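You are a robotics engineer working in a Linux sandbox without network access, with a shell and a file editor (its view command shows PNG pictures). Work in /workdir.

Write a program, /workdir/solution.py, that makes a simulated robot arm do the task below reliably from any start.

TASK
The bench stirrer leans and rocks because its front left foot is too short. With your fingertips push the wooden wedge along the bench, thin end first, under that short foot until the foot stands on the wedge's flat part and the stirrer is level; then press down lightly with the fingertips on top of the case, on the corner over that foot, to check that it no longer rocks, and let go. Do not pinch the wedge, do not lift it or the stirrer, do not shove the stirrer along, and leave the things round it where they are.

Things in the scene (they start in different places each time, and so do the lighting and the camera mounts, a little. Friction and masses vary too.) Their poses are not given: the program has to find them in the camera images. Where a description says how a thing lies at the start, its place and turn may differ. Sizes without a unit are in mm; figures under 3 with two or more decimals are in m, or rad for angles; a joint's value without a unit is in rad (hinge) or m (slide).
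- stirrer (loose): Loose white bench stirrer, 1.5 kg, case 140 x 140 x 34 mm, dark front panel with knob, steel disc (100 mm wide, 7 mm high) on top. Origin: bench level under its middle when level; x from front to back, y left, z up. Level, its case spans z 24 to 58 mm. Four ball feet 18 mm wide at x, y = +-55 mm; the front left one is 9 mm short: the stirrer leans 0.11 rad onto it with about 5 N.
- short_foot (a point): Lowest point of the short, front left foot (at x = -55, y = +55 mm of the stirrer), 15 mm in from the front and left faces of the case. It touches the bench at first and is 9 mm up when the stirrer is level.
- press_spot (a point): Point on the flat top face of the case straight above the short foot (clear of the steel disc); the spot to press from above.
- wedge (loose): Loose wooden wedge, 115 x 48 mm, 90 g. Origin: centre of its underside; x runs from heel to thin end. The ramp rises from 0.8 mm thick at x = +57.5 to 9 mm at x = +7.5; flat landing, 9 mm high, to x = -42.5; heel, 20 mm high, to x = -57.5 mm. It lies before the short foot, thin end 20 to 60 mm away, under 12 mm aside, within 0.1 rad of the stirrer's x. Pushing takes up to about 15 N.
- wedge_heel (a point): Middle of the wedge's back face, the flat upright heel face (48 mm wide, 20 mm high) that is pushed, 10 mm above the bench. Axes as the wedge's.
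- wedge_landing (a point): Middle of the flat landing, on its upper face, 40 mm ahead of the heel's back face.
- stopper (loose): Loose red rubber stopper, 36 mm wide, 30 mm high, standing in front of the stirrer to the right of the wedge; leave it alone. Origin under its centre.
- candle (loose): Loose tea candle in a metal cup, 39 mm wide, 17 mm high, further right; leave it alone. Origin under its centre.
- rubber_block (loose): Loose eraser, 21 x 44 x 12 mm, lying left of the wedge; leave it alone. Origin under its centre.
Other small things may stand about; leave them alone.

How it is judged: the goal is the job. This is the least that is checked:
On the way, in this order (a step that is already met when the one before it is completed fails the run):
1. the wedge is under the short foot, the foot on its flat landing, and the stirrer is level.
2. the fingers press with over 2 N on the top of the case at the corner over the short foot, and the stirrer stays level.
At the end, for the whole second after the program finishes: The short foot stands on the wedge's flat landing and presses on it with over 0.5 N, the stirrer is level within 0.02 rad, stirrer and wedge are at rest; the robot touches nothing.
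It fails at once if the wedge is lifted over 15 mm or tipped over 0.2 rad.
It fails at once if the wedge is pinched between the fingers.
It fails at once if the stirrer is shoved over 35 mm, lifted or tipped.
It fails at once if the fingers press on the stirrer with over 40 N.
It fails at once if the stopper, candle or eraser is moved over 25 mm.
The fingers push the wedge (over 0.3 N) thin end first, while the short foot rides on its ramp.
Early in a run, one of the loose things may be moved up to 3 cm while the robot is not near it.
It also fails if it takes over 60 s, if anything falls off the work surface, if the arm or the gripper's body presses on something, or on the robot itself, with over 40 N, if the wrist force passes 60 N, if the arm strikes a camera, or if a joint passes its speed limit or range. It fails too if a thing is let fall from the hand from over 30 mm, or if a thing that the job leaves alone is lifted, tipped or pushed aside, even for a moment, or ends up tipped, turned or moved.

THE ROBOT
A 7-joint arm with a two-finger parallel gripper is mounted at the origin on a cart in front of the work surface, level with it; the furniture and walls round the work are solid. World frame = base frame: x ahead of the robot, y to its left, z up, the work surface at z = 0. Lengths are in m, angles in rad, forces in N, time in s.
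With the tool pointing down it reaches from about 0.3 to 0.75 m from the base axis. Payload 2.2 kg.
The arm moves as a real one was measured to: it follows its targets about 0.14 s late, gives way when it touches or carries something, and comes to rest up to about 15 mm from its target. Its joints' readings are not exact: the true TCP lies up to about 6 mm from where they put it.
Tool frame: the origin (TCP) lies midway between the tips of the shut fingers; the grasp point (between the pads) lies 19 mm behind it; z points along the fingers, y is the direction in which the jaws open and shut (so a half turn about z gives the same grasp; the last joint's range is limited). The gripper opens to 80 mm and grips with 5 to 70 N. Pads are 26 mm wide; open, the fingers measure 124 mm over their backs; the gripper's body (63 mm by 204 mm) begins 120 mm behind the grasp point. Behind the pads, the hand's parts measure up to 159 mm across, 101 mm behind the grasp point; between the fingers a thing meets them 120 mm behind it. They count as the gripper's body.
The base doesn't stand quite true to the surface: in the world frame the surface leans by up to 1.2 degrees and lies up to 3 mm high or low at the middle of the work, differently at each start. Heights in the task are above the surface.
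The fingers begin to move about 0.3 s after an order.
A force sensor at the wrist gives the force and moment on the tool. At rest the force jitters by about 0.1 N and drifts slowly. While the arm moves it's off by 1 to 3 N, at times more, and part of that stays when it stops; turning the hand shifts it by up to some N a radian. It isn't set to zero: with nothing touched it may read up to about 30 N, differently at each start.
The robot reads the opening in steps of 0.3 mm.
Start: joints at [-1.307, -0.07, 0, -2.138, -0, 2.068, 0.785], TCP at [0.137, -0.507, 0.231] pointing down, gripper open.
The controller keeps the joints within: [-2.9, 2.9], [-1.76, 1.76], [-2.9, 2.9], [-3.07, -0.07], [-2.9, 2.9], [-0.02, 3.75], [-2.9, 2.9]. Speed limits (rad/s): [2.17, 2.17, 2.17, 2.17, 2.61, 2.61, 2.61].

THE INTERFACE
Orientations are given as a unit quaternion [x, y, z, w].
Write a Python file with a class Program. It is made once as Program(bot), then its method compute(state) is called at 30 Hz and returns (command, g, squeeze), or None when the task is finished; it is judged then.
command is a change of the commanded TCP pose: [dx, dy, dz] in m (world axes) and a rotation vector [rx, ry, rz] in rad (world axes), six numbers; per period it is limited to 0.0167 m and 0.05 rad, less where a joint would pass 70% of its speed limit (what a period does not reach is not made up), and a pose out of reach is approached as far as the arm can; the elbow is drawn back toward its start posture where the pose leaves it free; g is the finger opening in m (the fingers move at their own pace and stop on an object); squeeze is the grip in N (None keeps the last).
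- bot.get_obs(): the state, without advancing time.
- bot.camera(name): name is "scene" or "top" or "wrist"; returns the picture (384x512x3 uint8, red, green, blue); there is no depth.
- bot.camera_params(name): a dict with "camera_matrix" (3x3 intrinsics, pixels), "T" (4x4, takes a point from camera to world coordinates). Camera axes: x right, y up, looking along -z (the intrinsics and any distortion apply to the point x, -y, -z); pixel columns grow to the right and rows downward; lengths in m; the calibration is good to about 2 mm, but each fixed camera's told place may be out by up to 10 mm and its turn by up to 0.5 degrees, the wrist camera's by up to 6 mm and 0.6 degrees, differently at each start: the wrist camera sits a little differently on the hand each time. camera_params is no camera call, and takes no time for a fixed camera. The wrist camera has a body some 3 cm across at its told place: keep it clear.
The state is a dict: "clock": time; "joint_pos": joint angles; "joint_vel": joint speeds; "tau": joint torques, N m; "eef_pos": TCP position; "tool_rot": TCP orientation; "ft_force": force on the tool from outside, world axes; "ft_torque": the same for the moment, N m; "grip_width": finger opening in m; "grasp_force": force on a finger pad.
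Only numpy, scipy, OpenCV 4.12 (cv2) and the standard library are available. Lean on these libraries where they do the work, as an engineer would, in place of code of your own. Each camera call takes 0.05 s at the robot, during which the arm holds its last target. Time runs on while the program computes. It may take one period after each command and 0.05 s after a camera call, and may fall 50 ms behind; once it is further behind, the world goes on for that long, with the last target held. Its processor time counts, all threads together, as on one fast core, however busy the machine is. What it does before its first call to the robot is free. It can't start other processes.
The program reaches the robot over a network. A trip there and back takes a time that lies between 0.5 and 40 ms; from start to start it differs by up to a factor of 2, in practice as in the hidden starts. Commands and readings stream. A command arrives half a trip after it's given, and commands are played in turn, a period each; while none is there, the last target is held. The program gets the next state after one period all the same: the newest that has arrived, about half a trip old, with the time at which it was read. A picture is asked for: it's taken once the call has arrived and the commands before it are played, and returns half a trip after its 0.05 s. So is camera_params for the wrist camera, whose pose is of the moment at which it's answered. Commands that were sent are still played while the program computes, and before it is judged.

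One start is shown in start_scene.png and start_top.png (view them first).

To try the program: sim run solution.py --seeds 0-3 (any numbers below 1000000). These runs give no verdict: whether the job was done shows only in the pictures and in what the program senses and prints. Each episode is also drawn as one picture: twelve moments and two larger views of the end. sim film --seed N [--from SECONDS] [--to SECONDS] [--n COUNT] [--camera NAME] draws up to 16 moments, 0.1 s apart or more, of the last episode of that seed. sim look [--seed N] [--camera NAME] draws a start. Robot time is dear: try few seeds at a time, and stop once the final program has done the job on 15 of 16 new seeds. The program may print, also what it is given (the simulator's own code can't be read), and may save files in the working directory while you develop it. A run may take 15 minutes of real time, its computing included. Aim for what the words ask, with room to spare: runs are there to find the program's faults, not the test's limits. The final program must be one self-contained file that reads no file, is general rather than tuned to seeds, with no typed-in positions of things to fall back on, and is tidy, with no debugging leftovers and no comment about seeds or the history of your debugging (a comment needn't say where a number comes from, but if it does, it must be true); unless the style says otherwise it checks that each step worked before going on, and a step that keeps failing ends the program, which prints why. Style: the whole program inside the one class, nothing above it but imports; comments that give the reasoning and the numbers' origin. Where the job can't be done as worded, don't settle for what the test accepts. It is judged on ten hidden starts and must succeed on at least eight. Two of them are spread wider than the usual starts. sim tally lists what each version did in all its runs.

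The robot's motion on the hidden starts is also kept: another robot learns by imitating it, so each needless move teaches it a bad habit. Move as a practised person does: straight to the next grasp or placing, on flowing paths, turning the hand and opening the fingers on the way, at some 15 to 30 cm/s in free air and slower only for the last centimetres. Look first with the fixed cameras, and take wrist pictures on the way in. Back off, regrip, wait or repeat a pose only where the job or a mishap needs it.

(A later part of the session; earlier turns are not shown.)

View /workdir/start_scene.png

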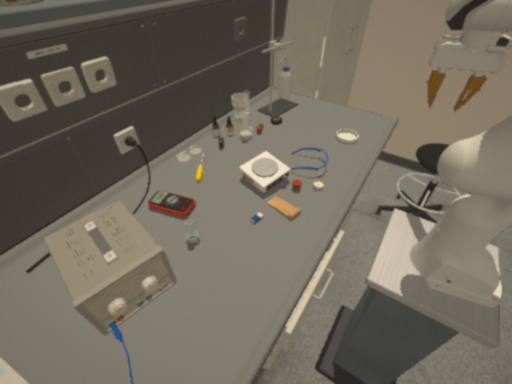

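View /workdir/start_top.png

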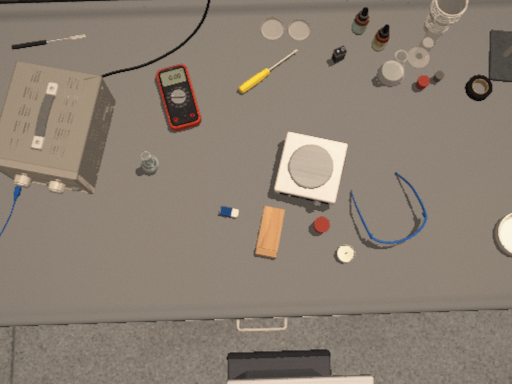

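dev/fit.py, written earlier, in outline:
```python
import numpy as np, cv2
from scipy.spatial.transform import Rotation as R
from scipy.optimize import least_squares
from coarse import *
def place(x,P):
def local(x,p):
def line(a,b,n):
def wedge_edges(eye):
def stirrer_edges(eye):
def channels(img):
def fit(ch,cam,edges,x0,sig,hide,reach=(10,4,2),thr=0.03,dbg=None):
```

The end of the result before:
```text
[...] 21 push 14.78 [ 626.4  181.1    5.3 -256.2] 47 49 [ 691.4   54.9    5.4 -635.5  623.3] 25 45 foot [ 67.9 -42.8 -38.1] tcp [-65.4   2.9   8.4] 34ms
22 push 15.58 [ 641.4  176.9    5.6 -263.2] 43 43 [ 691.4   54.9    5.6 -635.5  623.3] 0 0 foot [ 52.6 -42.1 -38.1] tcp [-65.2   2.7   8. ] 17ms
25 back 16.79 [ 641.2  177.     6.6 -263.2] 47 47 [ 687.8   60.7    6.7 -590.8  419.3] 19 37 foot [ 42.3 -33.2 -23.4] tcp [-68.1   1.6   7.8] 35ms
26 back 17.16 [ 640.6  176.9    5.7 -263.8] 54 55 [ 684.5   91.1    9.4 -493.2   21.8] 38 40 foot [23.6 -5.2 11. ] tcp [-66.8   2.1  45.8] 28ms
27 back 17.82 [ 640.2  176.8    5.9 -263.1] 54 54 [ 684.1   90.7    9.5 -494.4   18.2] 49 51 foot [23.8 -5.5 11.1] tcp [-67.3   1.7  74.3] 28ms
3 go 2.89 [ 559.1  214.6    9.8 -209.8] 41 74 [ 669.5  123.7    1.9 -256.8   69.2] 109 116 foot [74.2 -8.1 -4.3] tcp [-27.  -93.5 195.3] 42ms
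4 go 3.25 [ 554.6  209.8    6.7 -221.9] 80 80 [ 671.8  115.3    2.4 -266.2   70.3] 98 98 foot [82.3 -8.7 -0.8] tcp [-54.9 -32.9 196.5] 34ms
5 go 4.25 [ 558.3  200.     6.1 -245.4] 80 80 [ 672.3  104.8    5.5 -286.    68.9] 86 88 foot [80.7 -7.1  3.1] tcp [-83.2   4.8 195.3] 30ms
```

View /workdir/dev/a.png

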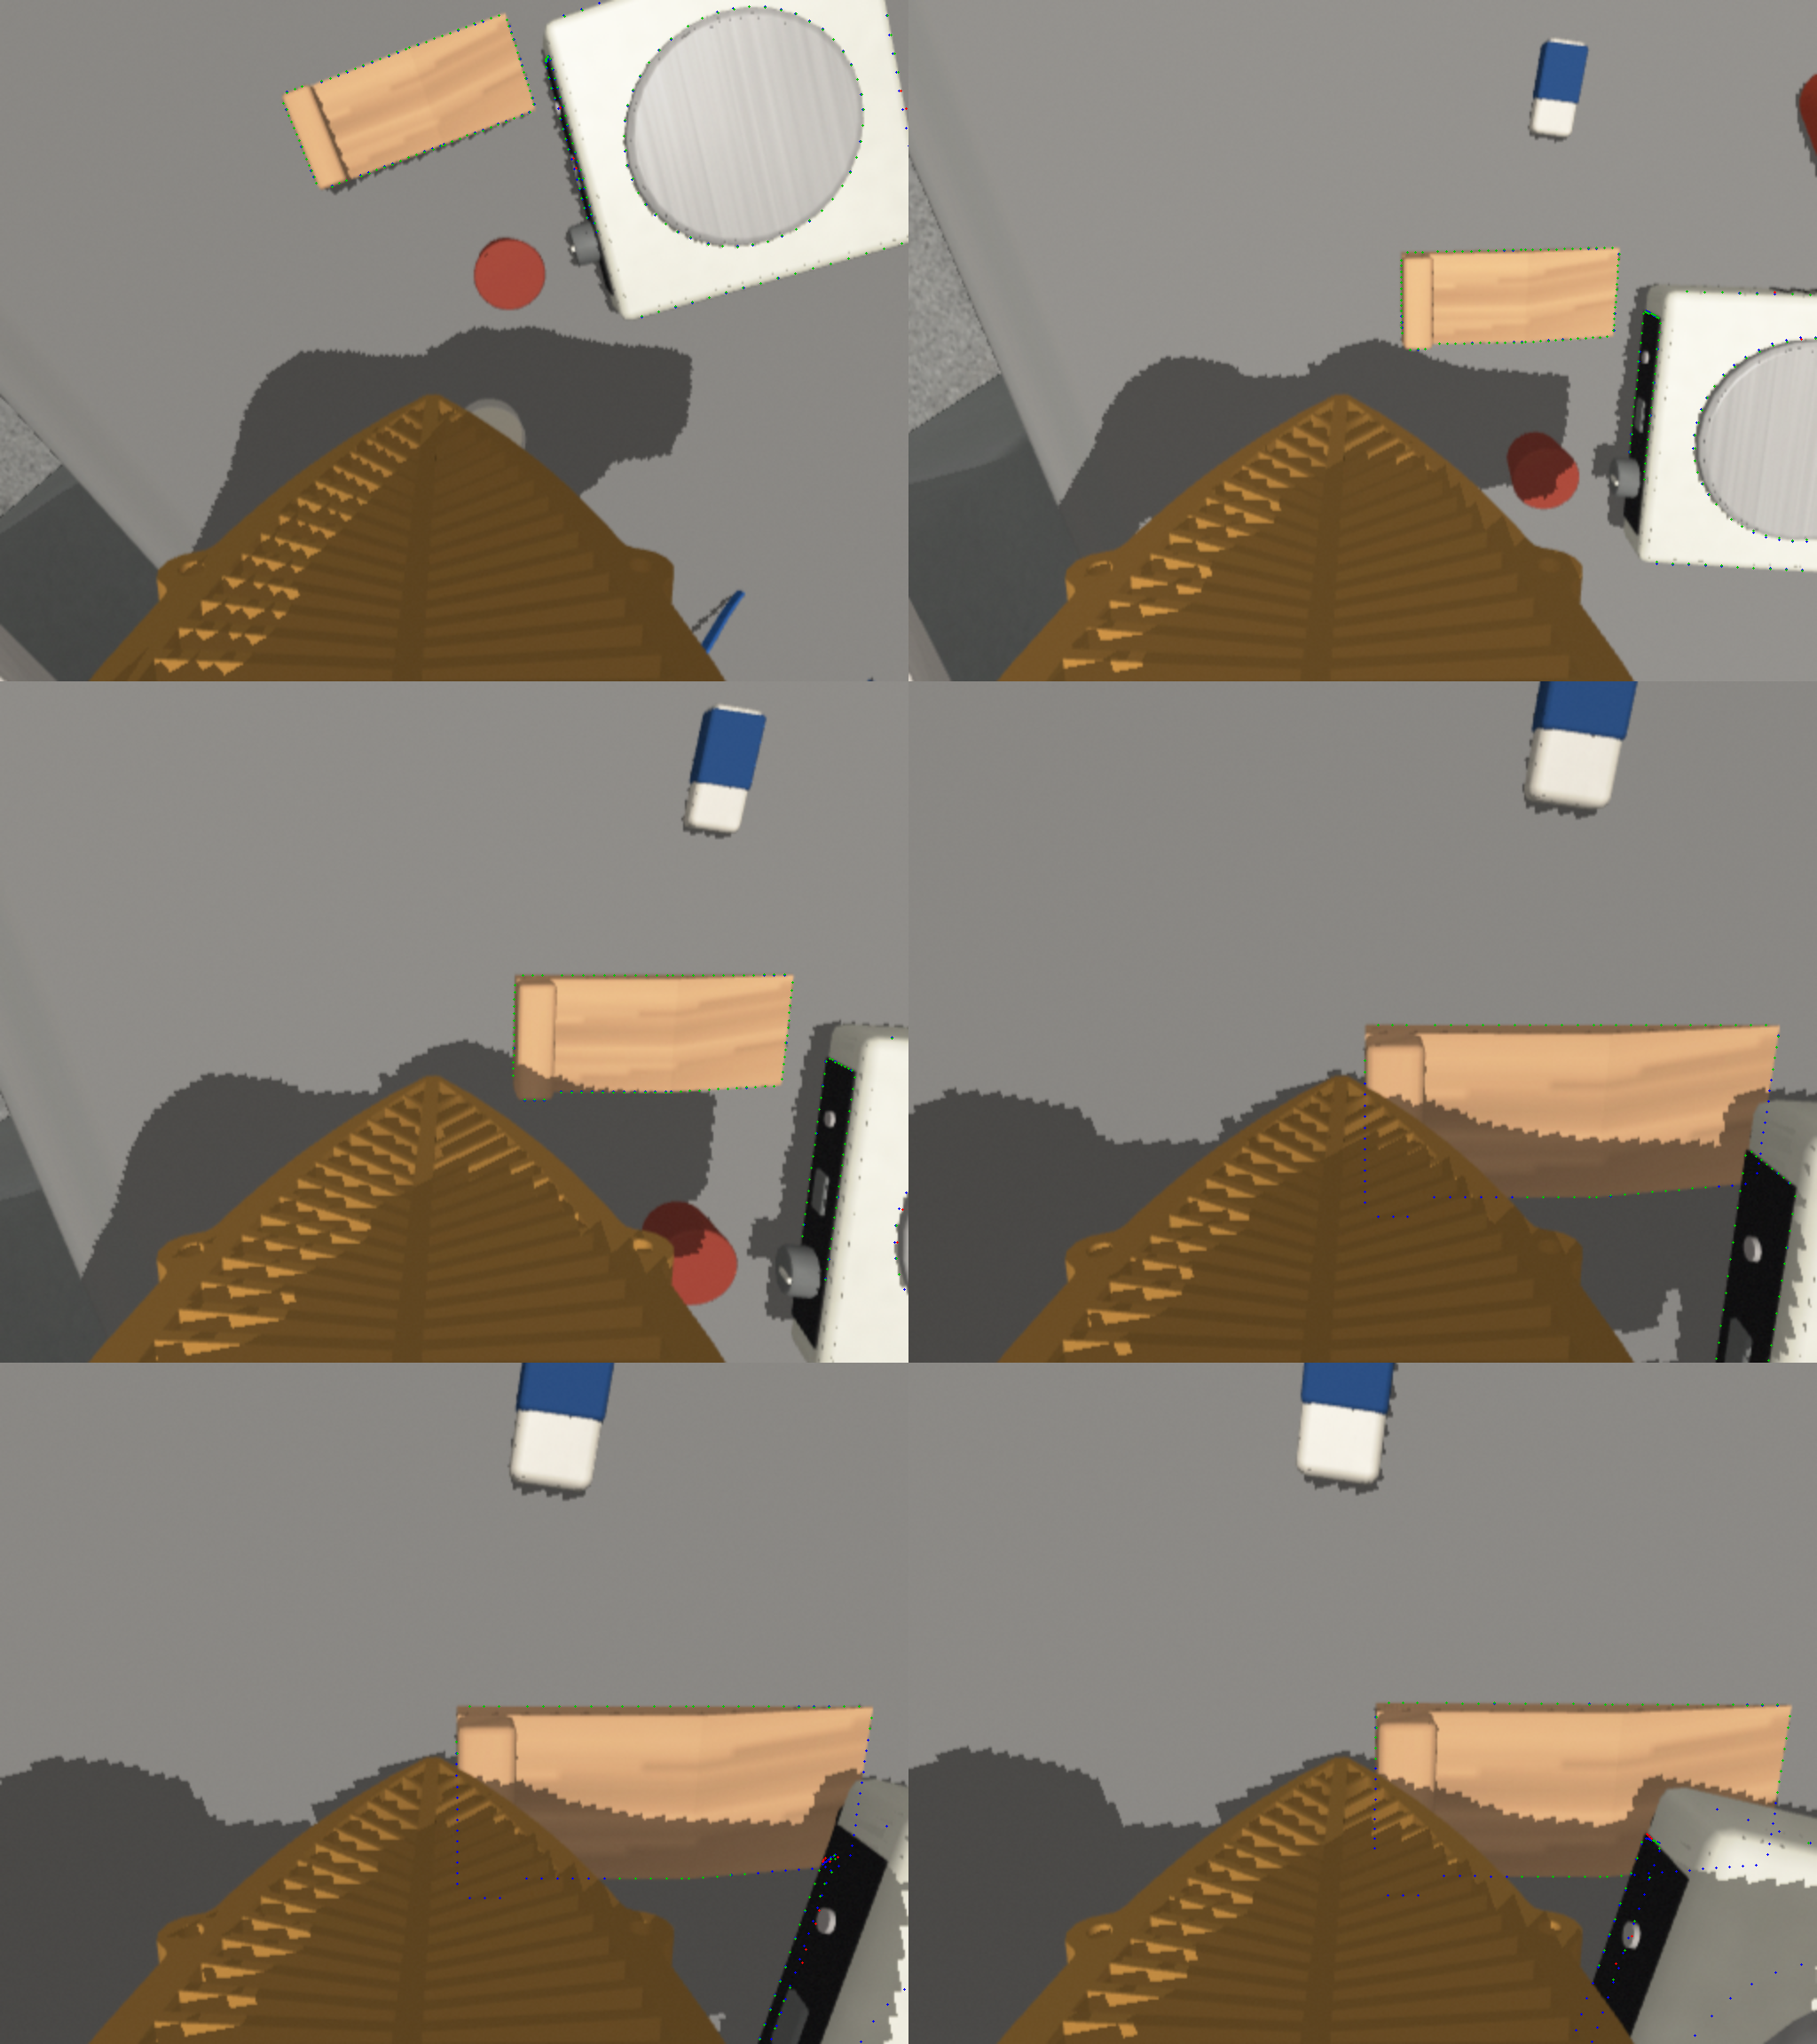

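```bash
cd /workdir; cat > dev/t2.py <<'E'
exec(open('dev/t1.py').read().split('prev=None')[0])
import fit as F
def panel(eye):
    x,y,z0,z1=F.PAN
    return np.vstack([line((-x,y-2,z1),(-x,-25,z1),20),line((-x,-20,z0),(-x,y-2,z0),16),line((-x,y,z0+3),(-x,y,z1-3),10)])
s=np.array([.676,.1033,.0056,-.29,.11])
for i in [5,8]+list(range(17,23))+[25,26,27]:
    n,im,p,t0,t1,t2,tag=pics[i]
    a=(t1['clock']-.05-t0['clock'])/(t1['clock']-t0['clock'])
    cam=(p['camera_matrix'],(pose(t0)*(1-a)+pose(t1)*a)@mount)
    wood,lum=channels(im);h,h2=hidden(wood,cam,s)
    dark=(im.max(2)<42).astype(np.uint8)
    c=max(cv2.findContours(dark,cv2.RETR_EXTERNAL,cv2.CHAIN_APPROX_SIMPLE)[0],key=cv2.contourArea)
    m=np.ones(dark.shape,np.float32);cv2.fillConvexPoly(m,cv2.convexHull(c),0);m=cv2.GaussianBlur(m,(0,0),.7)
    s,c,d=fit(m,cam,panel,s,np.array([.01,.01,.0005,.1,.02]),h,(30,10,3),0.06)
    print(i,'%.2f'%t0['clock'],s*1e3,c,d,place(s,np.array([[-.055,.055,.009]]))[0]*1e3,t0['eef_pos']*1e3, im[dark>0].mean(0))
E
python3 dev/t2.py
```

```text
5 4.25 [ 672.1  105.2    5.6 -283.7   65.5] 46 46 [634.5 173.8   9.5] [478.8 224.7 201.5] [20.5 20.  20.7]
8 5.69 [ 673.2  106.2    5.6 -279.4   66.8] 46 46 [635.3 174.6   9.4] [477.5 228.4 116.4] [18.9 18.4 19.2]
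17 12.79 [ 675.1  105.4    5.6 -284.9   83.6] 28 28 [637.5 174.    8.1] [513.2 214.2  15.4] [16.8 16.4 17.1]
18 13.28 [ 675.6  105.3    5.6 -285.5   78.2] 34 34 [638.1 174.    8.5] [521.8 212.3  13.9] [16.6 16.1 16.9]
19 13.78 [ 679.7   99.6    5.7 -367.7   78. ] 34 34 [647.9 171.1   8.6] [531.4 210.   13.9] [16.5 16.1 16.8]
20 14.28 [ 686.9   95.4    5.7 -470.    65.5] 28 36 [662.6 169.7   9.6] [546.9 205.6  13.8] [16.6 16.1 16.8]
21 14.78 [ 686.    92.2    5.7 -481.1   38.3] 31 31 [662.6 166.7  11.7] [563.  200.8  13.7] [16.5 16.1 16.8]
22 15.58 [ 686.4   92.3    5.8 -480.7    4.8] 25 25 [663.  166.5  14.4] [579.1 196.5  13.6] [17.1 16.5 17.2]
25 16.79 [ 686.4   92.2    5.8 -479.3    0.3] 27 27 [662.9 166.3  14.8] [575.5 196.2  11.7] [16.8 16.3 17. ]
26 17.16 [ 685.5   92.6    5.8 -480.    -7.1] 27 27 [662.2 166.7  15.4] [576.7 196.4  48.3] [18.1 17.5 18.2]
27 17.82 [ 685.1   92.6    5.8 -478.   -13.2] 32 32 [661.7 166.6  15.8] [575.6 195.9  80.2] [24.6 23.9 24.2]
```

```bash
cd /workdir; python3 - <<'E'
import pickle,glob,cv2,numpy as np
ims=[pickle.load(open(f,'rb'))['wrist'] for f in sorted(glob.glob('dev/g_*.pkl'))]
for im in ims:
    f=im.astype(np.float32)+4;b=np.median(f[:200:4,::4].reshape(-1,3),0);r,bl=f[...,0]/b[0],f[...,2]/b[2];w=(r-bl)/(r+bl)
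    m=cv2.resize(w,None,fx=4,fy=4)>.25
    for sl in (slice(0,960),slice(1000,2048)):
        ys,xs=np.nonzero(m[:,sl]);top=ys.min()
        print(top/4,[((xs[ys==top+k].max() if sl.start==0 else xs[ys==top+k].min())+sl.start)/4 for k in range(8,220,24)], w[260,120],w[260,380])
cv2.imwrite('dev/a.png',np.vstack([cv2.resize(i[200:300,120:370],None,fx=5,fy=5,interpolation=cv2.INTER_CUBIC) for i in ims])[...,::-1])
E
```

View /workdir/dev/a.png

```text
221.0 [np.float64(147.0), np.float64(147.5), np.float64(148.25), np.float64(148.5), np.float64(148.5), np.float64(149.5), np.float64(149.5), np.float64(150.5), np.float64(150.5)] 0.431941 0.38415822
220.25 [np.float64(316.75), np.float64(316.5), np.float64(316.25), np.float64(316.25), np.float64(316.0), np.float64(316.0), np.float64(315.5), np.float64(315.25), np.float64(315.25)] 0.431941 0.38415822
223.0 [np.float64(158.5), np.float64(158.75), np.float64(159.5), np.float64(159.5), np.float64(160.25), np.float64(160.5), np.float64(160.75), np.float64(161.5), np.float64(161.5)] 0.4317426 0.46069792
222.0 [np.float64(328.0), np.float64(328.0), np.float64(328.0), np.float64(328.0), np.float64(327.5), np.float64(327.0), np.float64(327.0), np.float64(327.0), np.float64(327.0)] 0.4317426 0.46069792
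```

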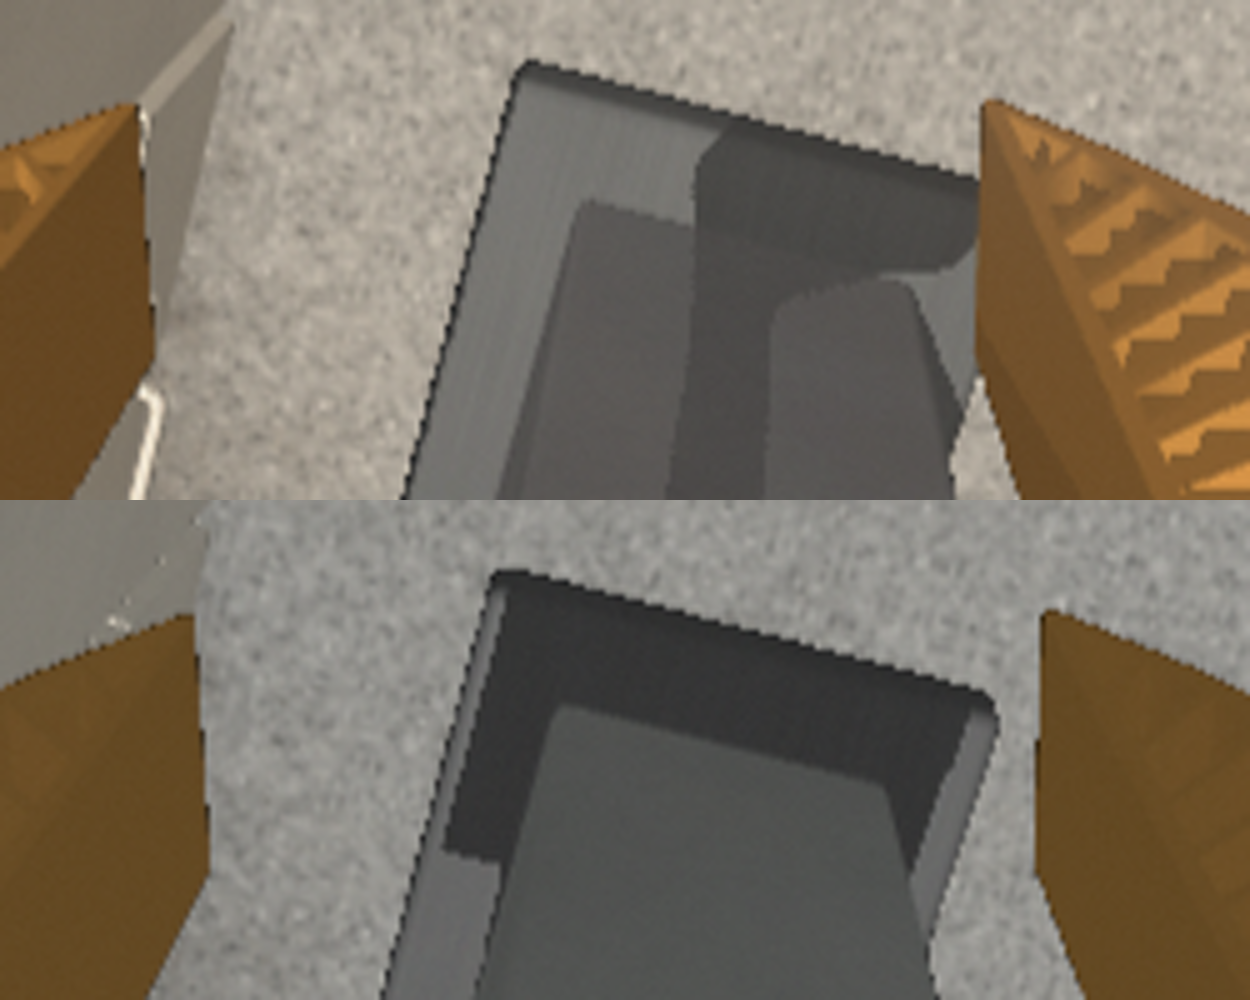

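```bash
cd /workdir; cat > solution.py <<'E'
import cv2
import numpy as np
from scipy.optimize import least_squares
from scipy.spatial.transform import Rotation


class Program:
    """Push the wedge under the stirrer's short foot, then test that corner with a light press.

    The fingers stay shut, so they cannot pinch. The back of one finger pushes the heel: its 26 mm
    width lies along the heel and keeps the wedge straight, and the wrist camera then looks on from
    the left. A thing's pose is [x, y, z, yaw, lean], the hand's [x, y, z, heading, tilt].
    """

    # Geometry from the task's description, in m and rad.
    FOOT = np.array([-0.055, 0.055, 0.009])   # short foot, in the stirrer's frame
    SPOT = np.array([-0.055, 0.055, 0.058])   # the case's top over that foot
    LEAN = 0.115                              # 9 mm, 78 mm from the diagonal that it rocks on
    HALF = 0.0575                             # the wedge's half length
    RAMP_TOP = 0.0075                         # x on the wedge where the landing begins

    SEAT = -0.015        # x on the wedge for the foot: mid landing, the finger 15 mm off the case
    TILT = 0.2           # the hand leans back: clears the case, and the camera sees further ahead
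    TIP_HEIGHT = 0.009   # about halfway up the 20 mm heel
    FINGER_BACK = 0.006  # from the TCP to where the finger's back meets the heel (measured)
    RUN_UP = 0.016       # gap between finger and heel on coming down
    STROKE_SPEED = 0.14
    PRESS = 5.0          # N: light, yet well above the force sensor's errors
    LAG = 0.16           # s from a target to its reading (measured, network included)
    DT = 1 / 30

    class Failed(Exception):
        """A step that could not be done."""

    def __init__(self, bot):
        cv2.setNumThreads(1)
        self.bot = bot
        self.steps = self.job()

    def compute(self, state):
        self.state = state
        try:
            return next(self.steps, None)
        except self.Failed as why:
            print(f"Stopped: {why}.")
            return None

    # ------------------------------------------------------------------ the job

    def job(self):
        self.start_motion()
        self.survey()
        self.calibrate_wrist()
        yield from self.approach()
        yield from self.push()
        yield from self.press()

    def push_line(self):
        """Where the finger meets the heel, and the way to push.

        The line runs through the wedge's centre and the foot. A push along it turns the wedge
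        neither while it slides free nor when it carries the foot, and centres the foot on it.
        """
        x, y, _ = self.foot_on_wedge()
        slope = np.clip(y / max(x, 0.05), -0.35, 0.35)
        # At most 13 mm off centre, so that the 26 mm finger stays on the 48 mm heel.
        aside = np.clip(-self.HALF * slope, -0.013, 0.013)
        contact = self.place(self.wedge, [-self.HALF - self.FINGER_BACK, aside, self.TIP_HEIGHT])
        return contact, self.unit(self.wedge[3] + np.arctan(slope))

    def push_start(self):
        contact, way = self.push_line()
        return np.r_[contact - self.RUN_UP * way, self.wedge[3], self.TILT]

    def approach(self):
        """One sweep to behind the heel, corrected from wrist pictures taken on the way."""
        goal = self.push_start()
        span = goal - self.goal()
        # 0.28 m/s; the ramps (0.6 s and 1.1 s) add half their time.
        travel = np.hypot(*span[:2]) / 0.28 + 0.85
        arrive = self.now() + travel
        # x is done earlier than y, which bends the path round the robot's base.
        self.glide(span * [1, 0, 0, 0, 0], 0.8 * travel, 0.6, 0.55 * travel)
        self.glide(span * [0, 1, 0, 0, 0], travel, 0.6, 1.1)
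        self.glide(span * [0, 0, 0, 1, 1], travel - 0.4, 0.8, 1.0)
        self.glide(span * [0, 0, 1, 0, 0], 1.7, 0.6, 0.9, delay=travel - 0.95)
        # The first search covers the top camera's error (22 mm) and a thing moved since (30 mm).
        reach = 0.052
        for moment, time in ((-0.6, 0.9), (-0.05, 0.6)):
            yield from self.until(arrive + moment)
            found = yield from self.look(reach)
            if all(found):
                reach = 0.012
            self.glide_to(self.push_start(), time)
        if reach > 0.012:
            raise self.Failed("the wrist camera does not find the wedge and the stirrer")
        yield from self.until(self.end_time())

    def push(self):
        contact, way = self.push_line()
        for _ in range(45):
            if abs(self.state["eef_pos"][2] - contact[2]) < 0.004:
                break
            yield self.servo()
        length = (self.foot_on_wedge()[0] - self.SEAT) / (way @ self.unit(self.wedge[3]))
        goal = contact + length * way
        self.glide_to(goal, (length + self.RUN_UP) / self.STROKE_SPEED + 0.65, 0.3, 1.0)
        for left in (0.35, -0.3):
            yield from self.until(self.end_time() - left)
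            ahead = (self.state["eef_pos"] - contact) @ way
            self.wedge[:3] += ahead * way
            contact = contact + ahead * way
            self.stirrer[4] = self.lean_expected()
            yield from self.look(0.03)

    def press(self):
        back = -self.unit(self.wedge[3])
        self.glide(np.r_[0.012 * back, 0, 0], 0.4)
        spot = self.place(self.stirrer, self.SPOT)
        over = self.wedge[2] + self.SPOT[2] + 0.014
        self.glide([0, 0, over - self.goal()[2], 0, 0], 0.75, delay=0.2)
        self.glide(np.r_[(spot - self.goal()[:3])[:2], 0, 0, 0], 0.75, delay=0.55)
        yield from self.until(self.now() + 0.75)
        yield from self.look(0.01)
        yield from self.until(self.end_time() - 0.1)
        self.glide([0, 0, -0.03, 0, 0], 1.35, 0.2, 0.1)
        zero = self.state["ft_force"][2]
        while self.state["ft_force"][2] - zero < 2.0:
            if self.now() > self.end_time():
                raise self.Failed("the fingers do not meet the case")
            yield self.servo()
        self.halt()
        self.touch = self.state["eef_pos"].copy()
        for _ in range(18):
            force = self.state["ft_force"][2] - zero
            self.base[2] += np.clip(0.0002 * (force - self.PRESS), -0.0006, 0.0006)
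            yield self.servo(feedback=False)
        self.glide([0, 0, 0.06, 0, 0], 0.7)
        while self.now() < self.end_time():
            yield self.servo(feedback=False)
        yield from self.look(0.01)

    def foot_on_wedge(self):
        return self.local(self.wedge, self.place(self.stirrer, self.FOOT))

    def lean_expected(self):
        return np.interp(self.foot_on_wedge()[0], [self.RAMP_TOP, self.HALF + 0.005], [0, self.LEAN])

    # ------------------------------------------------------------------ motion

    def start_motion(self):
        self.sent_pos = np.array(self.state["eef_pos"])
        self.sent_rot = Rotation.from_quat(self.state["tool_rot"])
        x_axis = self.sent_rot.apply([1, 0, 0])
        self.base = np.r_[self.sent_pos, np.arctan2(x_axis[1], x_axis[0]) - np.pi / 2, 0]
        self.glides = []
        self.trim = np.zeros(3)

    def now(self):
        return self.state["clock"]

    def glide(self, change, time, up=None, down=None, delay=0.0):
        """Add a smooth move to the plan. Moves that overlap in time blend into one path."""
        self.glides.append((np.array(change, float), self.now() + delay, time,
                            up or time / 2, down or time / 2))

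    def glide_to(self, goal, *timing):
        change = np.zeros(5)
        change[:len(goal)] = goal - self.goal()[:len(goal)]
        self.glide(change, *timing)

    def goal(self):
        return self.base + sum(glide[0] for glide in self.glides)

    def end_time(self):
        return max((start + time for _, start, time, _, _ in self.glides), default=0.0)

    def plan(self, t):
        def ramp(t, time):
            """Way covered at a speed that rises from 0 to 1 as a smoothstep."""
            u = max(t, 0.0) / time
            return time * (u ** 3 - u ** 4 / 2 if u < 1 else u - 0.5)

        return self.base + sum(
            change * (ramp(t - start, up) - ramp(t - start - time + down, down)) / (time - (up + down) / 2)
            for change, start, time, up, down in self.glides)

    def halt(self):
        """Drop the plan and hold the target last sent."""
        self.base = np.r_[self.sent_pos - self.trim, self.plan(self.now())[3:]]
        self.glides = []

    def servo(self, lead=0.0, feedback=True):
        """The next command: the plan, plus PI feedback against the arm's friction and sag."""
        pose = self.plan(self.now() + lead)
        error = np.zeros(3)
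        if feedback:
            error = np.clip(self.plan(self.now() - self.LAG)[:3] - self.state["eef_pos"], -0.008, 0.008)
            self.trim = np.clip(self.trim + 3.0 * self.DT * error, -0.03, 0.03)
        step = pose[:3] + self.trim + 0.7 * error - self.sent_pos
        rot = Rotation.from_euler("xzyz", [np.pi, np.pi / 2, -pose[4], pose[3]])
        turn = (rot * self.sent_rot.inv()).as_rotvec()
        # Just inside the limits per period, so that what is sent is also what is played.
        step *= 0.016 / max(np.linalg.norm(step), 0.016)
        turn *= 0.048 / max(np.linalg.norm(turn), 0.048)
        self.sent_pos = self.sent_pos + step
        self.sent_rot = Rotation.from_rotvec(turn) * self.sent_rot
        return np.r_[step, turn], 0.0, 20.0

    def until(self, t):
        while self.now() < t:
            yield self.servo()

    # ------------------------------------------------------------------ geometry

    @staticmethod
    def unit(yaw):
        return np.array([np.cos(yaw), np.sin(yaw), 0.0])

    @staticmethod
    def axes(pose):
        """Rotation of a pose. The lean is about the diagonal through the two bearing feet."""
        lean = -pose[4] / np.sqrt(2)
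        return cv2.Rodrigues(np.array([0, 0, pose[3]]))[0] @ cv2.Rodrigues(np.array([lean, lean, 0]))[0]

    def place(self, pose, points):
        return np.asarray(points) @ self.axes(pose).T + pose[:3]

    def local(self, pose, point):
        return (point - pose[:3]) @ self.axes(pose)

    @staticmethod
    def tool_frame(state):
        frame = np.eye(4)
        frame[:3, :3] = Rotation.from_quat(state["tool_rot"]).as_matrix()
        frame[:3, 3] = state["eef_pos"]
        return frame

    @staticmethod
    def project(camera, points):
        K, T = camera
        q = (points - T[:3, 3]) @ T[:3, :3] * [1, -1, -1]
        return q[:, :2] / q[:, 2:] * [K[0, 0], K[1, 1]] + K[:2, 2]

    @staticmethod
    def on_plane(camera, pixels, z):
        K, T = camera
        rays = np.c_[(pixels - K[:2, 2]) / [K[0, 0], -K[1, 1]], -np.ones(len(pixels))] @ T[:3, :3].T
        return T[:3, 3] + rays * (z - T[2, 3]) / rays[:, 2:]

    @staticmethod
    def edge(a, b, count):
        """Rows of [point, direction] from a to b (given in mm), the stronger side on the left."""
        way = np.subtract(b, a)
        return np.c_[np.linspace(a, b, count) / 1000, np.tile(way / np.linalg.norm(way), (count, 1))]

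    def wedge_edges(self, eye):
        """The wedge's outline from the point eye: a face in view adds its lower edge, else its upper."""
        edges = [self.edge((57.5, -21, 0.6), (57.5, 21, 0.6), 14)]
        z = 0 if eye[0] < -self.HALF else 19
        edges.append(self.edge((-57.5, 22, z), (-57.5, -22, z), 18))
        for side in (1, -1):
            upper = side * eye[1] < 0.024
            for xa, za, xb, zb, count in ((54, 1.4, 8, 9, 12), (5, 9, -38, 9, 11), (-46, 19.4, -54, 19.4, 3)):
                ends = (xa, 24 * side, za * upper), (xb, 24 * side, zb * upper)
                edges.append(self.edge(*ends[::side], count))
        return np.vstack(edges)

    def stirrer_edges(self, eye):
        """The rim of the white top, and the black panel if in view, which stays clear in shadow.

        The rim's rounding (4 mm) and the panel's size were measured in wrist pictures.
        """
        edges = []
        for quarter in range(4):
            turn = self.axes([0, 0, 0, quarter * np.pi / 2, 0.0])
            out = (eye @ turn)[0] - 0.07
            if quarter == 2 and out > 0.015:
                edges += [self.edge((-70.5, 54, 55), (-70.5, -25, 55), 20),
                          self.edge((-70.5, -20, 30), (-70.5, 54, 30), 18),
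                          self.edge((-70.5, 56, 33), (-70.5, 56, 52), 10)]
                continue
            angle = np.arctan2(eye[2] - 0.058, -out) if out < 0 else 1.1
            x, z = 66 + 4 * np.sin(angle), 54 + 4 * np.cos(angle)
            rim = self.edge((x, -60, z), (x, 60, z), 18)
            edges.append(np.c_[rim[:, :3] @ turn.T, rim[:, 3:] @ turn.T])
        return np.vstack(edges)

    # ------------------------------------------------------------------ vision

    @staticmethod
    def channels(picture):
        """Orangeness and log brightness against the grey background, whatever the lighting."""
        rgb = picture.astype(np.float32) + 4
        grey = np.median(rgb[:200:4, ::4].reshape(-1, 3), axis=0)
        red, green, blue = cv2.split(rgb / grey)
        return (red - blue) / (red + blue), np.log(green)

    def best_rectangle(self, masks, camera, z, size):
        """The blob most like a rectangle of this size at height z, as (misfit, pose)."""
        best = np.inf, None
        for mask in masks:
            mask = cv2.morphologyEx(mask.astype(np.uint8), cv2.MORPH_OPEN, np.ones((3, 3)))
            for outline in cv2.findContours(mask, cv2.RETR_EXTERNAL, cv2.CHAIN_APPROX_NONE)[0]:
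                if len(outline) < 60:
                    continue
                xy = self.on_plane(camera, outline[:, 0], z)[:, :2].astype(np.float32)
                centre, (a, b), angle = cv2.minAreaRect(xy)
                if a < b:
                    a, b, angle = b, a, angle + 90
                misfit = abs(a / size[0] - 1) + abs(b / size[1] - 1) + 1 - cv2.contourArea(xy) / (a * b + 1e-9)
                if misfit < best[0]:
                    best = misfit, np.r_[centre, 0, np.radians(angle), 0]
        return best

    def survey(self):
        """Find both things in the top camera: an orange oblong and a white square."""
        told = self.bot.camera_params("top")
        camera = told["camera_matrix"], told["T"]
        orange, bright = self.channels(self.bot.camera("top"))
        wedge_misfit, wedge = self.best_rectangle(
            [(orange > level) & (bright > -0.2) for level in (0.1, 0.16, 0.22)], camera, 0.009, (0.115, 0.048))
        stirrer_misfit, stirrer = self.best_rectangle(
            [(bright > level) & (orange < 0.12) for level in (0.15, 0.25, 0.4)], camera, 0.058, (0.14, 0.14))
        # The true things misfit by 0.05 to 0.2, the rest of the bench by about 0.9 or more.
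        if max(wedge_misfit, stirrer_misfit) > 0.6:
            raise self.Failed("the top camera does not find the wedge and the stirrer")
        # The thin end points to the stirrer, and the stirrer's front faces the wedge.
        way = self.unit(wedge[3])
        way *= np.sign(way @ (stirrer - wedge)[:3])
        wedge[3] = np.arctan2(way[1], way[0])
        stirrer[3] = wedge[3] + (stirrer[3] - wedge[3] + np.pi / 4) % (np.pi / 2) - np.pi / 4
        stirrer[4] = self.LEAN
        stirrer[:2] += (stirrer[:3] - self.place(stirrer, [0, 0, 0.058]))[:2]
        self.wedge, self.stirrer = wedge, stirrer

    def calibrate_wrist(self):
        """Correct the wrist camera's told place from where it sees the open fingertips."""
        orange, _ = self.channels(self.bot.camera("wrist"))
        told = self.bot.camera_params("wrist")
        self.state = self.bot.get_obs()
        self.lens = told["camera_matrix"]
        self.mount = np.linalg.inv(self.tool_frame(self.state)) @ told["T"]
        half = self.state["grip_width"] / 2
        corners = np.array([[0.013, -half, 0.0], [0.013, half, 0.0]])
        seen = []
        for (u, v), inward in zip(self.project((self.lens, self.mount), corners), (1, -1)):
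            # A 64 pixel window, enlarged 4 times: the mount's error is worth up to 17 pixels.
            window = cv2.getRectSubPix(orange, (64, 64), (u, v))
            mask = (cv2.resize(window, None, fx=4, fy=4) > 0.25).astype(np.uint8)
            rows, columns = np.nonzero(cv2.morphologyEx(mask, cv2.MORPH_OPEN, np.ones((3, 3))))
            if len(rows) < 1000:
                raise self.Failed("the wrist camera does not see the fingertips")
            top = rows.min()
            inner = np.mean([(inward * columns[rows == row]).max() for row in range(top + 8, top + 40)])
            seen.append((np.array([inward * inner, top]) - 127.5) / 4 + [u, v])
        shift = least_squares(lambda mm: (self.project((self.lens, self.mount), corners - mm / 1000) - seen).ravel(),
                              np.zeros(3)).x / 1000
        self.shift = shift
        self.mount[:3, 3] += shift
        # The shut fingers' outline (mm, tool frame, measured), to keep the edge search off them.
        side = np.array([[13, 3, 0], [13, 19, -42], [13, 34, -84], [14, 42, -92], [14, 42, -135]]) / 1000
        outline = self.project((self.lens, self.mount), np.vstack([side, side[::-1] * [1, -1, 1]]))
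        fingers = cv2.fillPoly(np.zeros(orange.shape, np.uint8), [outline.round().astype(np.int32)], 1)
        self.fingers = cv2.dilate(fingers, np.ones((7, 7)))

    def look(self, reach):
        """Update both poses from a wrist picture, searching this far. Returns which were found."""
        # The arm holds its target for the picture's 0.07 s; leading by half of that evens it out.
        yield self.servo(lead=0.035)
        before = self.state
        picture = self.bot.camera("wrist")
        after = self.bot.get_obs()
        # The picture is taken 0.05 s before it returns; the hand's pose is interpolated to then.
        share = max(0.0, 1 - 0.05 / (after["clock"] - before["clock"]))
        hand = (1 - share) * self.tool_frame(before) + share * self.tool_frame(after)
        camera = self.lens, hand @ self.mount
        self.state = after
        orange, bright = self.channels(picture)

        hidden = self.fingers.copy()
        case = [[x, y, z] for x in (-0.072, 0.072) for y in (-0.072, 0.072) for z in (0.022, 0.058)]
        corners = self.project(camera, self.place(self.stirrer, case))
        if self.foot_on_wedge()[0] < 0.065:
            cv2.fillConvexPoly(hidden, cv2.convexHull(corners.astype(np.int32)), 1)
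        wedge = self.fit(np.clip(orange, 0, 0.3) / 0.25, hidden, camera, self.wedge_edges, self.wedge,
                         reach, [0.01, 0.01, 0.005, 0.1, 1e-6])
        if wedge is not None:
            self.stirrer[2] = wedge[2]
            self.wedge = wedge
        yield self.servo()  # one fit a period keeps the commands on time
        stirrer = self.fit(bright / 0.6, self.fingers, camera, self.stirrer_edges, self.stirrer,
                           reach, [0.01, 0.01, 0.001, 0.1, 0.005])
        if stirrer is not None:
            self.stirrer = stirrer
        return wedge is not None, stirrer is not None

    def outline(self, camera, model, pose):
        """The model's edge points, their pixels, and the normals there to the stronger side."""
        edges = model(self.local(pose, camera[1][:3, 3]))
        pixels = self.project(camera, self.place(pose, edges[:, :3]))
        along = self.project(camera, self.place(pose, edges[:, :3] + 0.001 * edges[:, 3:])) - pixels
        return edges[:, :3], pixels, along[:, ::-1] * [1, -1] / np.linalg.norm(along, axis=1)[:, None]

    def search(self, image, hidden, camera, model, pose, reach):
        """The pose, on a grid of 3 mm and 0.06 rad round this one, whose edges the picture backs best."""
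        points, pixels, normals = (a[::2] for a in self.outline(camera, model, pose))
        cell = np.array([[0.003, 0, 0, 0, 0], [0, 0.003, 0, 0, 0], [0, 0, 0, 0.06, 0]])
        flow = np.array([(self.project(camera, self.place(pose + c, points)) - pixels).ravel() for c in cell])
        n, turns = int(reach / 0.003), 1 + int(reach / 0.02)
        grid = np.mgrid[-n:n + 1, -n:n + 1, -turns:turns + 1].reshape(3, -1).T
        grid = grid[np.hypot(grid[:, 0], grid[:, 1]) <= n].astype(np.float32)
        where = (grid @ flow.astype(np.float32) + pixels.ravel().astype(np.float32)).reshape(len(grid), -1, 2)
        # Scaled so that a step of 1 in the image gives a slope of about 1.
        soft = cv2.GaussianBlur(image, (0, 0), 2.5) * 0.8
        slope = cv2.merge([cv2.Sobel(soft, -1, 1, 0), cv2.Sobel(soft, -1, 0, 1)])
        slope[hidden > 0] = 0
        found = cv2.remap(slope, where, None, cv2.INTER_NEAREST)
        normals = normals.astype(np.float32)
        support = np.clip(found[..., 0] * normals[:, 0] + found[..., 1] * normals[:, 1], 0, 1.5).sum(axis=1)
        return pose + grid[support.argmax()] @ cell

    def fit(self, image, hidden, camera, model, pose, reach, freedom):
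        """Fit a model's edges to the image. Returns the pose, or None if too few of them agree."""
        start = pose = self.search(image, hidden, camera, model, pose, reach)
        for radius in (9, 4, 2):
            points, pixels, normals = self.outline(camera, model, pose)
            steps = np.arange(-radius - 1, radius + 1.1, 0.5)
            where = (pixels[:, None] + steps[:, None] * normals[:, None]).astype(np.float32)
            in_view = ~cv2.remap(hidden, where, None, cv2.INTER_NEAREST, borderValue=1).any(axis=1)
            profile = cv2.remap(image, where, None, cv2.INTER_LINEAR)
            rise, steps = np.maximum(profile[:, 4:] - profile[:, :-4], 0), steps[2:-2]
            # The strongest rise, near ones preferred, then its centre to a fraction of a pixel.
            peak = (rise * (1 - 0.5 * (steps / radius) ** 2)).argmax(axis=1)
            weight = rise ** 2 * (abs(steps - steps[peak, None]) <= 1.5)
            target = pixels + (weight @ steps / (weight.sum(axis=1) + 1e-9))[:, None] * normals
            good = in_view & (rise.max(axis=1) > 0.12)
            if good.sum() < 15:
                return None

            def misses(q):
                off = self.project(camera, self.place(start + q * freedom, points[good])) - target[good]
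                return np.r_[(off * normals[good]).sum(axis=1), 0.5 * q]

            result = least_squares(misses, (pose - start) / freedom, loss="cauchy",
                                   f_scale=max(0.7, radius / 4), max_nfev=6)
            pose = start + result.x * freedom
        agree = (abs(result.fun[:-5]) < 1.3).sum()
        self.quality = agree, in_view.sum()
        return pose if agree >= max(15, 0.55 * in_view.sum()) else None
E
cat > dev/run.py <<'E'
import pickle,time,numpy as np
exec(open('/workdir/solution.py').read())
Base=Program
np.set_printoptions(precision=1,suppress=True,linewidth=200)
class Bot:
    def __init__(s,b,o): s.b=b;s.o=o
    def camera(s,n):
        im=s.b.camera(n);s.o.pics.append([n,im]);return im
    def camera_params(s,n):
        p=s.b.camera_params(n);s.o.params[n]=p;return p
    def get_obs(s): return s.b.get_obs()
class Program(Base):
    def __init__(s,bot):
        s.pics=[];s.log=[];s.fits=[];s.params={};s.name='/workdir/dev/r_%d_%d.pkl'%(time.time(),np.random.default_rng().integers(1e6))
        exec(open('/workdir/dev/opts.py').read())
        super().__init__(Bot(bot,s))
    def fit(s,image,hidden,camera,model,pose,reach,freedom):
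        t=time.process_time();s.quality=(0,0)
        r=super().fit(image,hidden,camera,model,pose,reach,freedom)
        s.fits.append((len(s.pics)-1,model.__name__,camera,pose.copy(),None if r is None else r.copy(),reach,s.now()))
        s.q=getattr(s,'q','')+' %s%d/%d %.0fms'%('' if r is not None else 'LOST ',*s.quality,(time.process_time()-t)*1e3)
        return r
    def survey(s):
        super().survey();print(s.name[-22:],'top',s.wedge*1e3,s.stirrer*1e3,'foot',s.foot_on_wedge()*1e3)
    def look(s,*a,**k):
        s.q=''
        r=yield from super().look(*a,**k)
        print('%.2f'%s.now(),'w',s.wedge[:4]*1e3,'s',s.stirrer*1e3,'foot',s.foot_on_wedge()*1e3,'tcp',s.local(s.wedge,s.state['eef_pos'])*1e3,s.q)
        return r
    def compute(s,st):
        c=super().compute(st)
        if hasattr(s,'base'): s.log.append((st,s.sent_pos.copy(),s.plan(st['clock']-s.LAG)))
        if c is None:
            if hasattr(s,'shift'):print('shift',s.shift*1e3)
            if hasattr(s,'touch'):print('touch',(s.touch-s.place(s.stirrer,s.SPOT))*1e3,'over wedge %.1f'%((s.touch[2]-s.wedge[2])*1e3))
            pickle.dump((s.log,s.pics,s.fits,s.params,getattr(s,'fingers',None)),open(s.name,'wb'))
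        return c
E
echo "" > dev/opts.py
cat > dev/show.py <<'E'
import sys,glob,pickle,cv2,numpy as np
sys.path.insert(0,'/workdir');from solution import Program
np.set_printoptions(precision=1,suppress=True,linewidth=200)
P=Program(None)
def load(k): return pickle.load(open(sorted(glob.glob('/workdir/dev/r_*%s*.pkl'%k))[-1],'rb'))
if __name__=='__main__':
    log,pics,fits,params,fing=load(sys.argv[1])
    if len(sys.argv)>2:
        f0=log[0][0]['ft_force']
        for st,sent,pl in log[::int(sys.argv[3])]:
            if st['clock']>float(sys.argv[2]):print('%.2f'%st['clock'],st['eef_pos']*1e3,'err',(st['eef_pos']-pl[:3])*1e3,'cmd',(sent-st['eef_pos'])*1e3,st['ft_force']-f0,'%.1f'%st['grasp_force'])
    ims={}
    for i,name,cam,p0,p,reach,t in fits:
        if i not in ims:
            im=pics[i][1].copy();im[cv2.morphologyEx(fing,cv2.MORPH_GRADIENT,np.ones((2,2)))>0]=(0,255,255);ims[i]=cv2.resize(im,None,fx=1.25,fy=1.25)
        for u in P.outline(cam,getattr(P,name),p0 if p is None else p)[1]: cv2.circle(ims[i],tuple(int(v) for v in (u+.5)*1.25),1,(255,0,0) if p is None else (0,200,0),-1)
    L=list(ims.values());L+=[L[0]*0]*(-len(L)%3)
    cv2.imwrite('/workdir/dev/a.png',np.vstack([np.hstack(L[i:i+3]) for i in range(0,len(L),3)])[...,::-1])
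E
sim run dev/run.py --seeds 0; python3 dev/show.py "" 2 2
```

View /workdir/dev/a.png

```text
seed 0: stopped at 0.17 s: the program stopped with an error, or used up its computing time (0.17 s)
  peaks (forces smoothed over 0.04 s; joint_speed as a share of its limit): {'wrist_N': 0.04, 'joint_speed': 0.0}
  printed:
    Traceback (most recent call last):
      File "/workdir/dev/run.py", line 31, in compute
        c=super().compute(st)
      File "<string>", line 43, in compute
      File "<string>", line 54, in job
      File "<string>", line 90, in approach
      File "<string>", line 212, in until
      File "<string>", line 201, in servo
      File "scipy/spatial/transform/_rotation.pyx", line 1413, in scipy.spatial.transform._rotation.Rotation.from_euler
    ValueError: Expected axis specification to be a non-empty string of upto 3 characters, got xzyz
    _1799219421_606336.pkl top [ 563.4  205.5    0.  -268.3    0. ] [ 679.8  105.5    0.  -281.2  115. ] foot [84.  -9.4  0. ]
1 run
Traceback (most recent call last):
  File "/workdir/dev/show.py", line 7, in <module>
    log,pics,fits,params,fing=load(sys.argv[1])
                              ~~~~^^^^^^^^^^^^^
  File "/workdir/dev/show.py", line 5, in load
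    def load(k): return pickle.load(open(sorted(glob.glob('/workdir/dev/r_*%s*.pkl'%k))[-1],'rb'))
                                         ~~~~~~~~~~~~~~~~~~~~~~~~~~~~~~~~~~~~~~~~~~~~~~^^^^
IndexError: list index out of range
```

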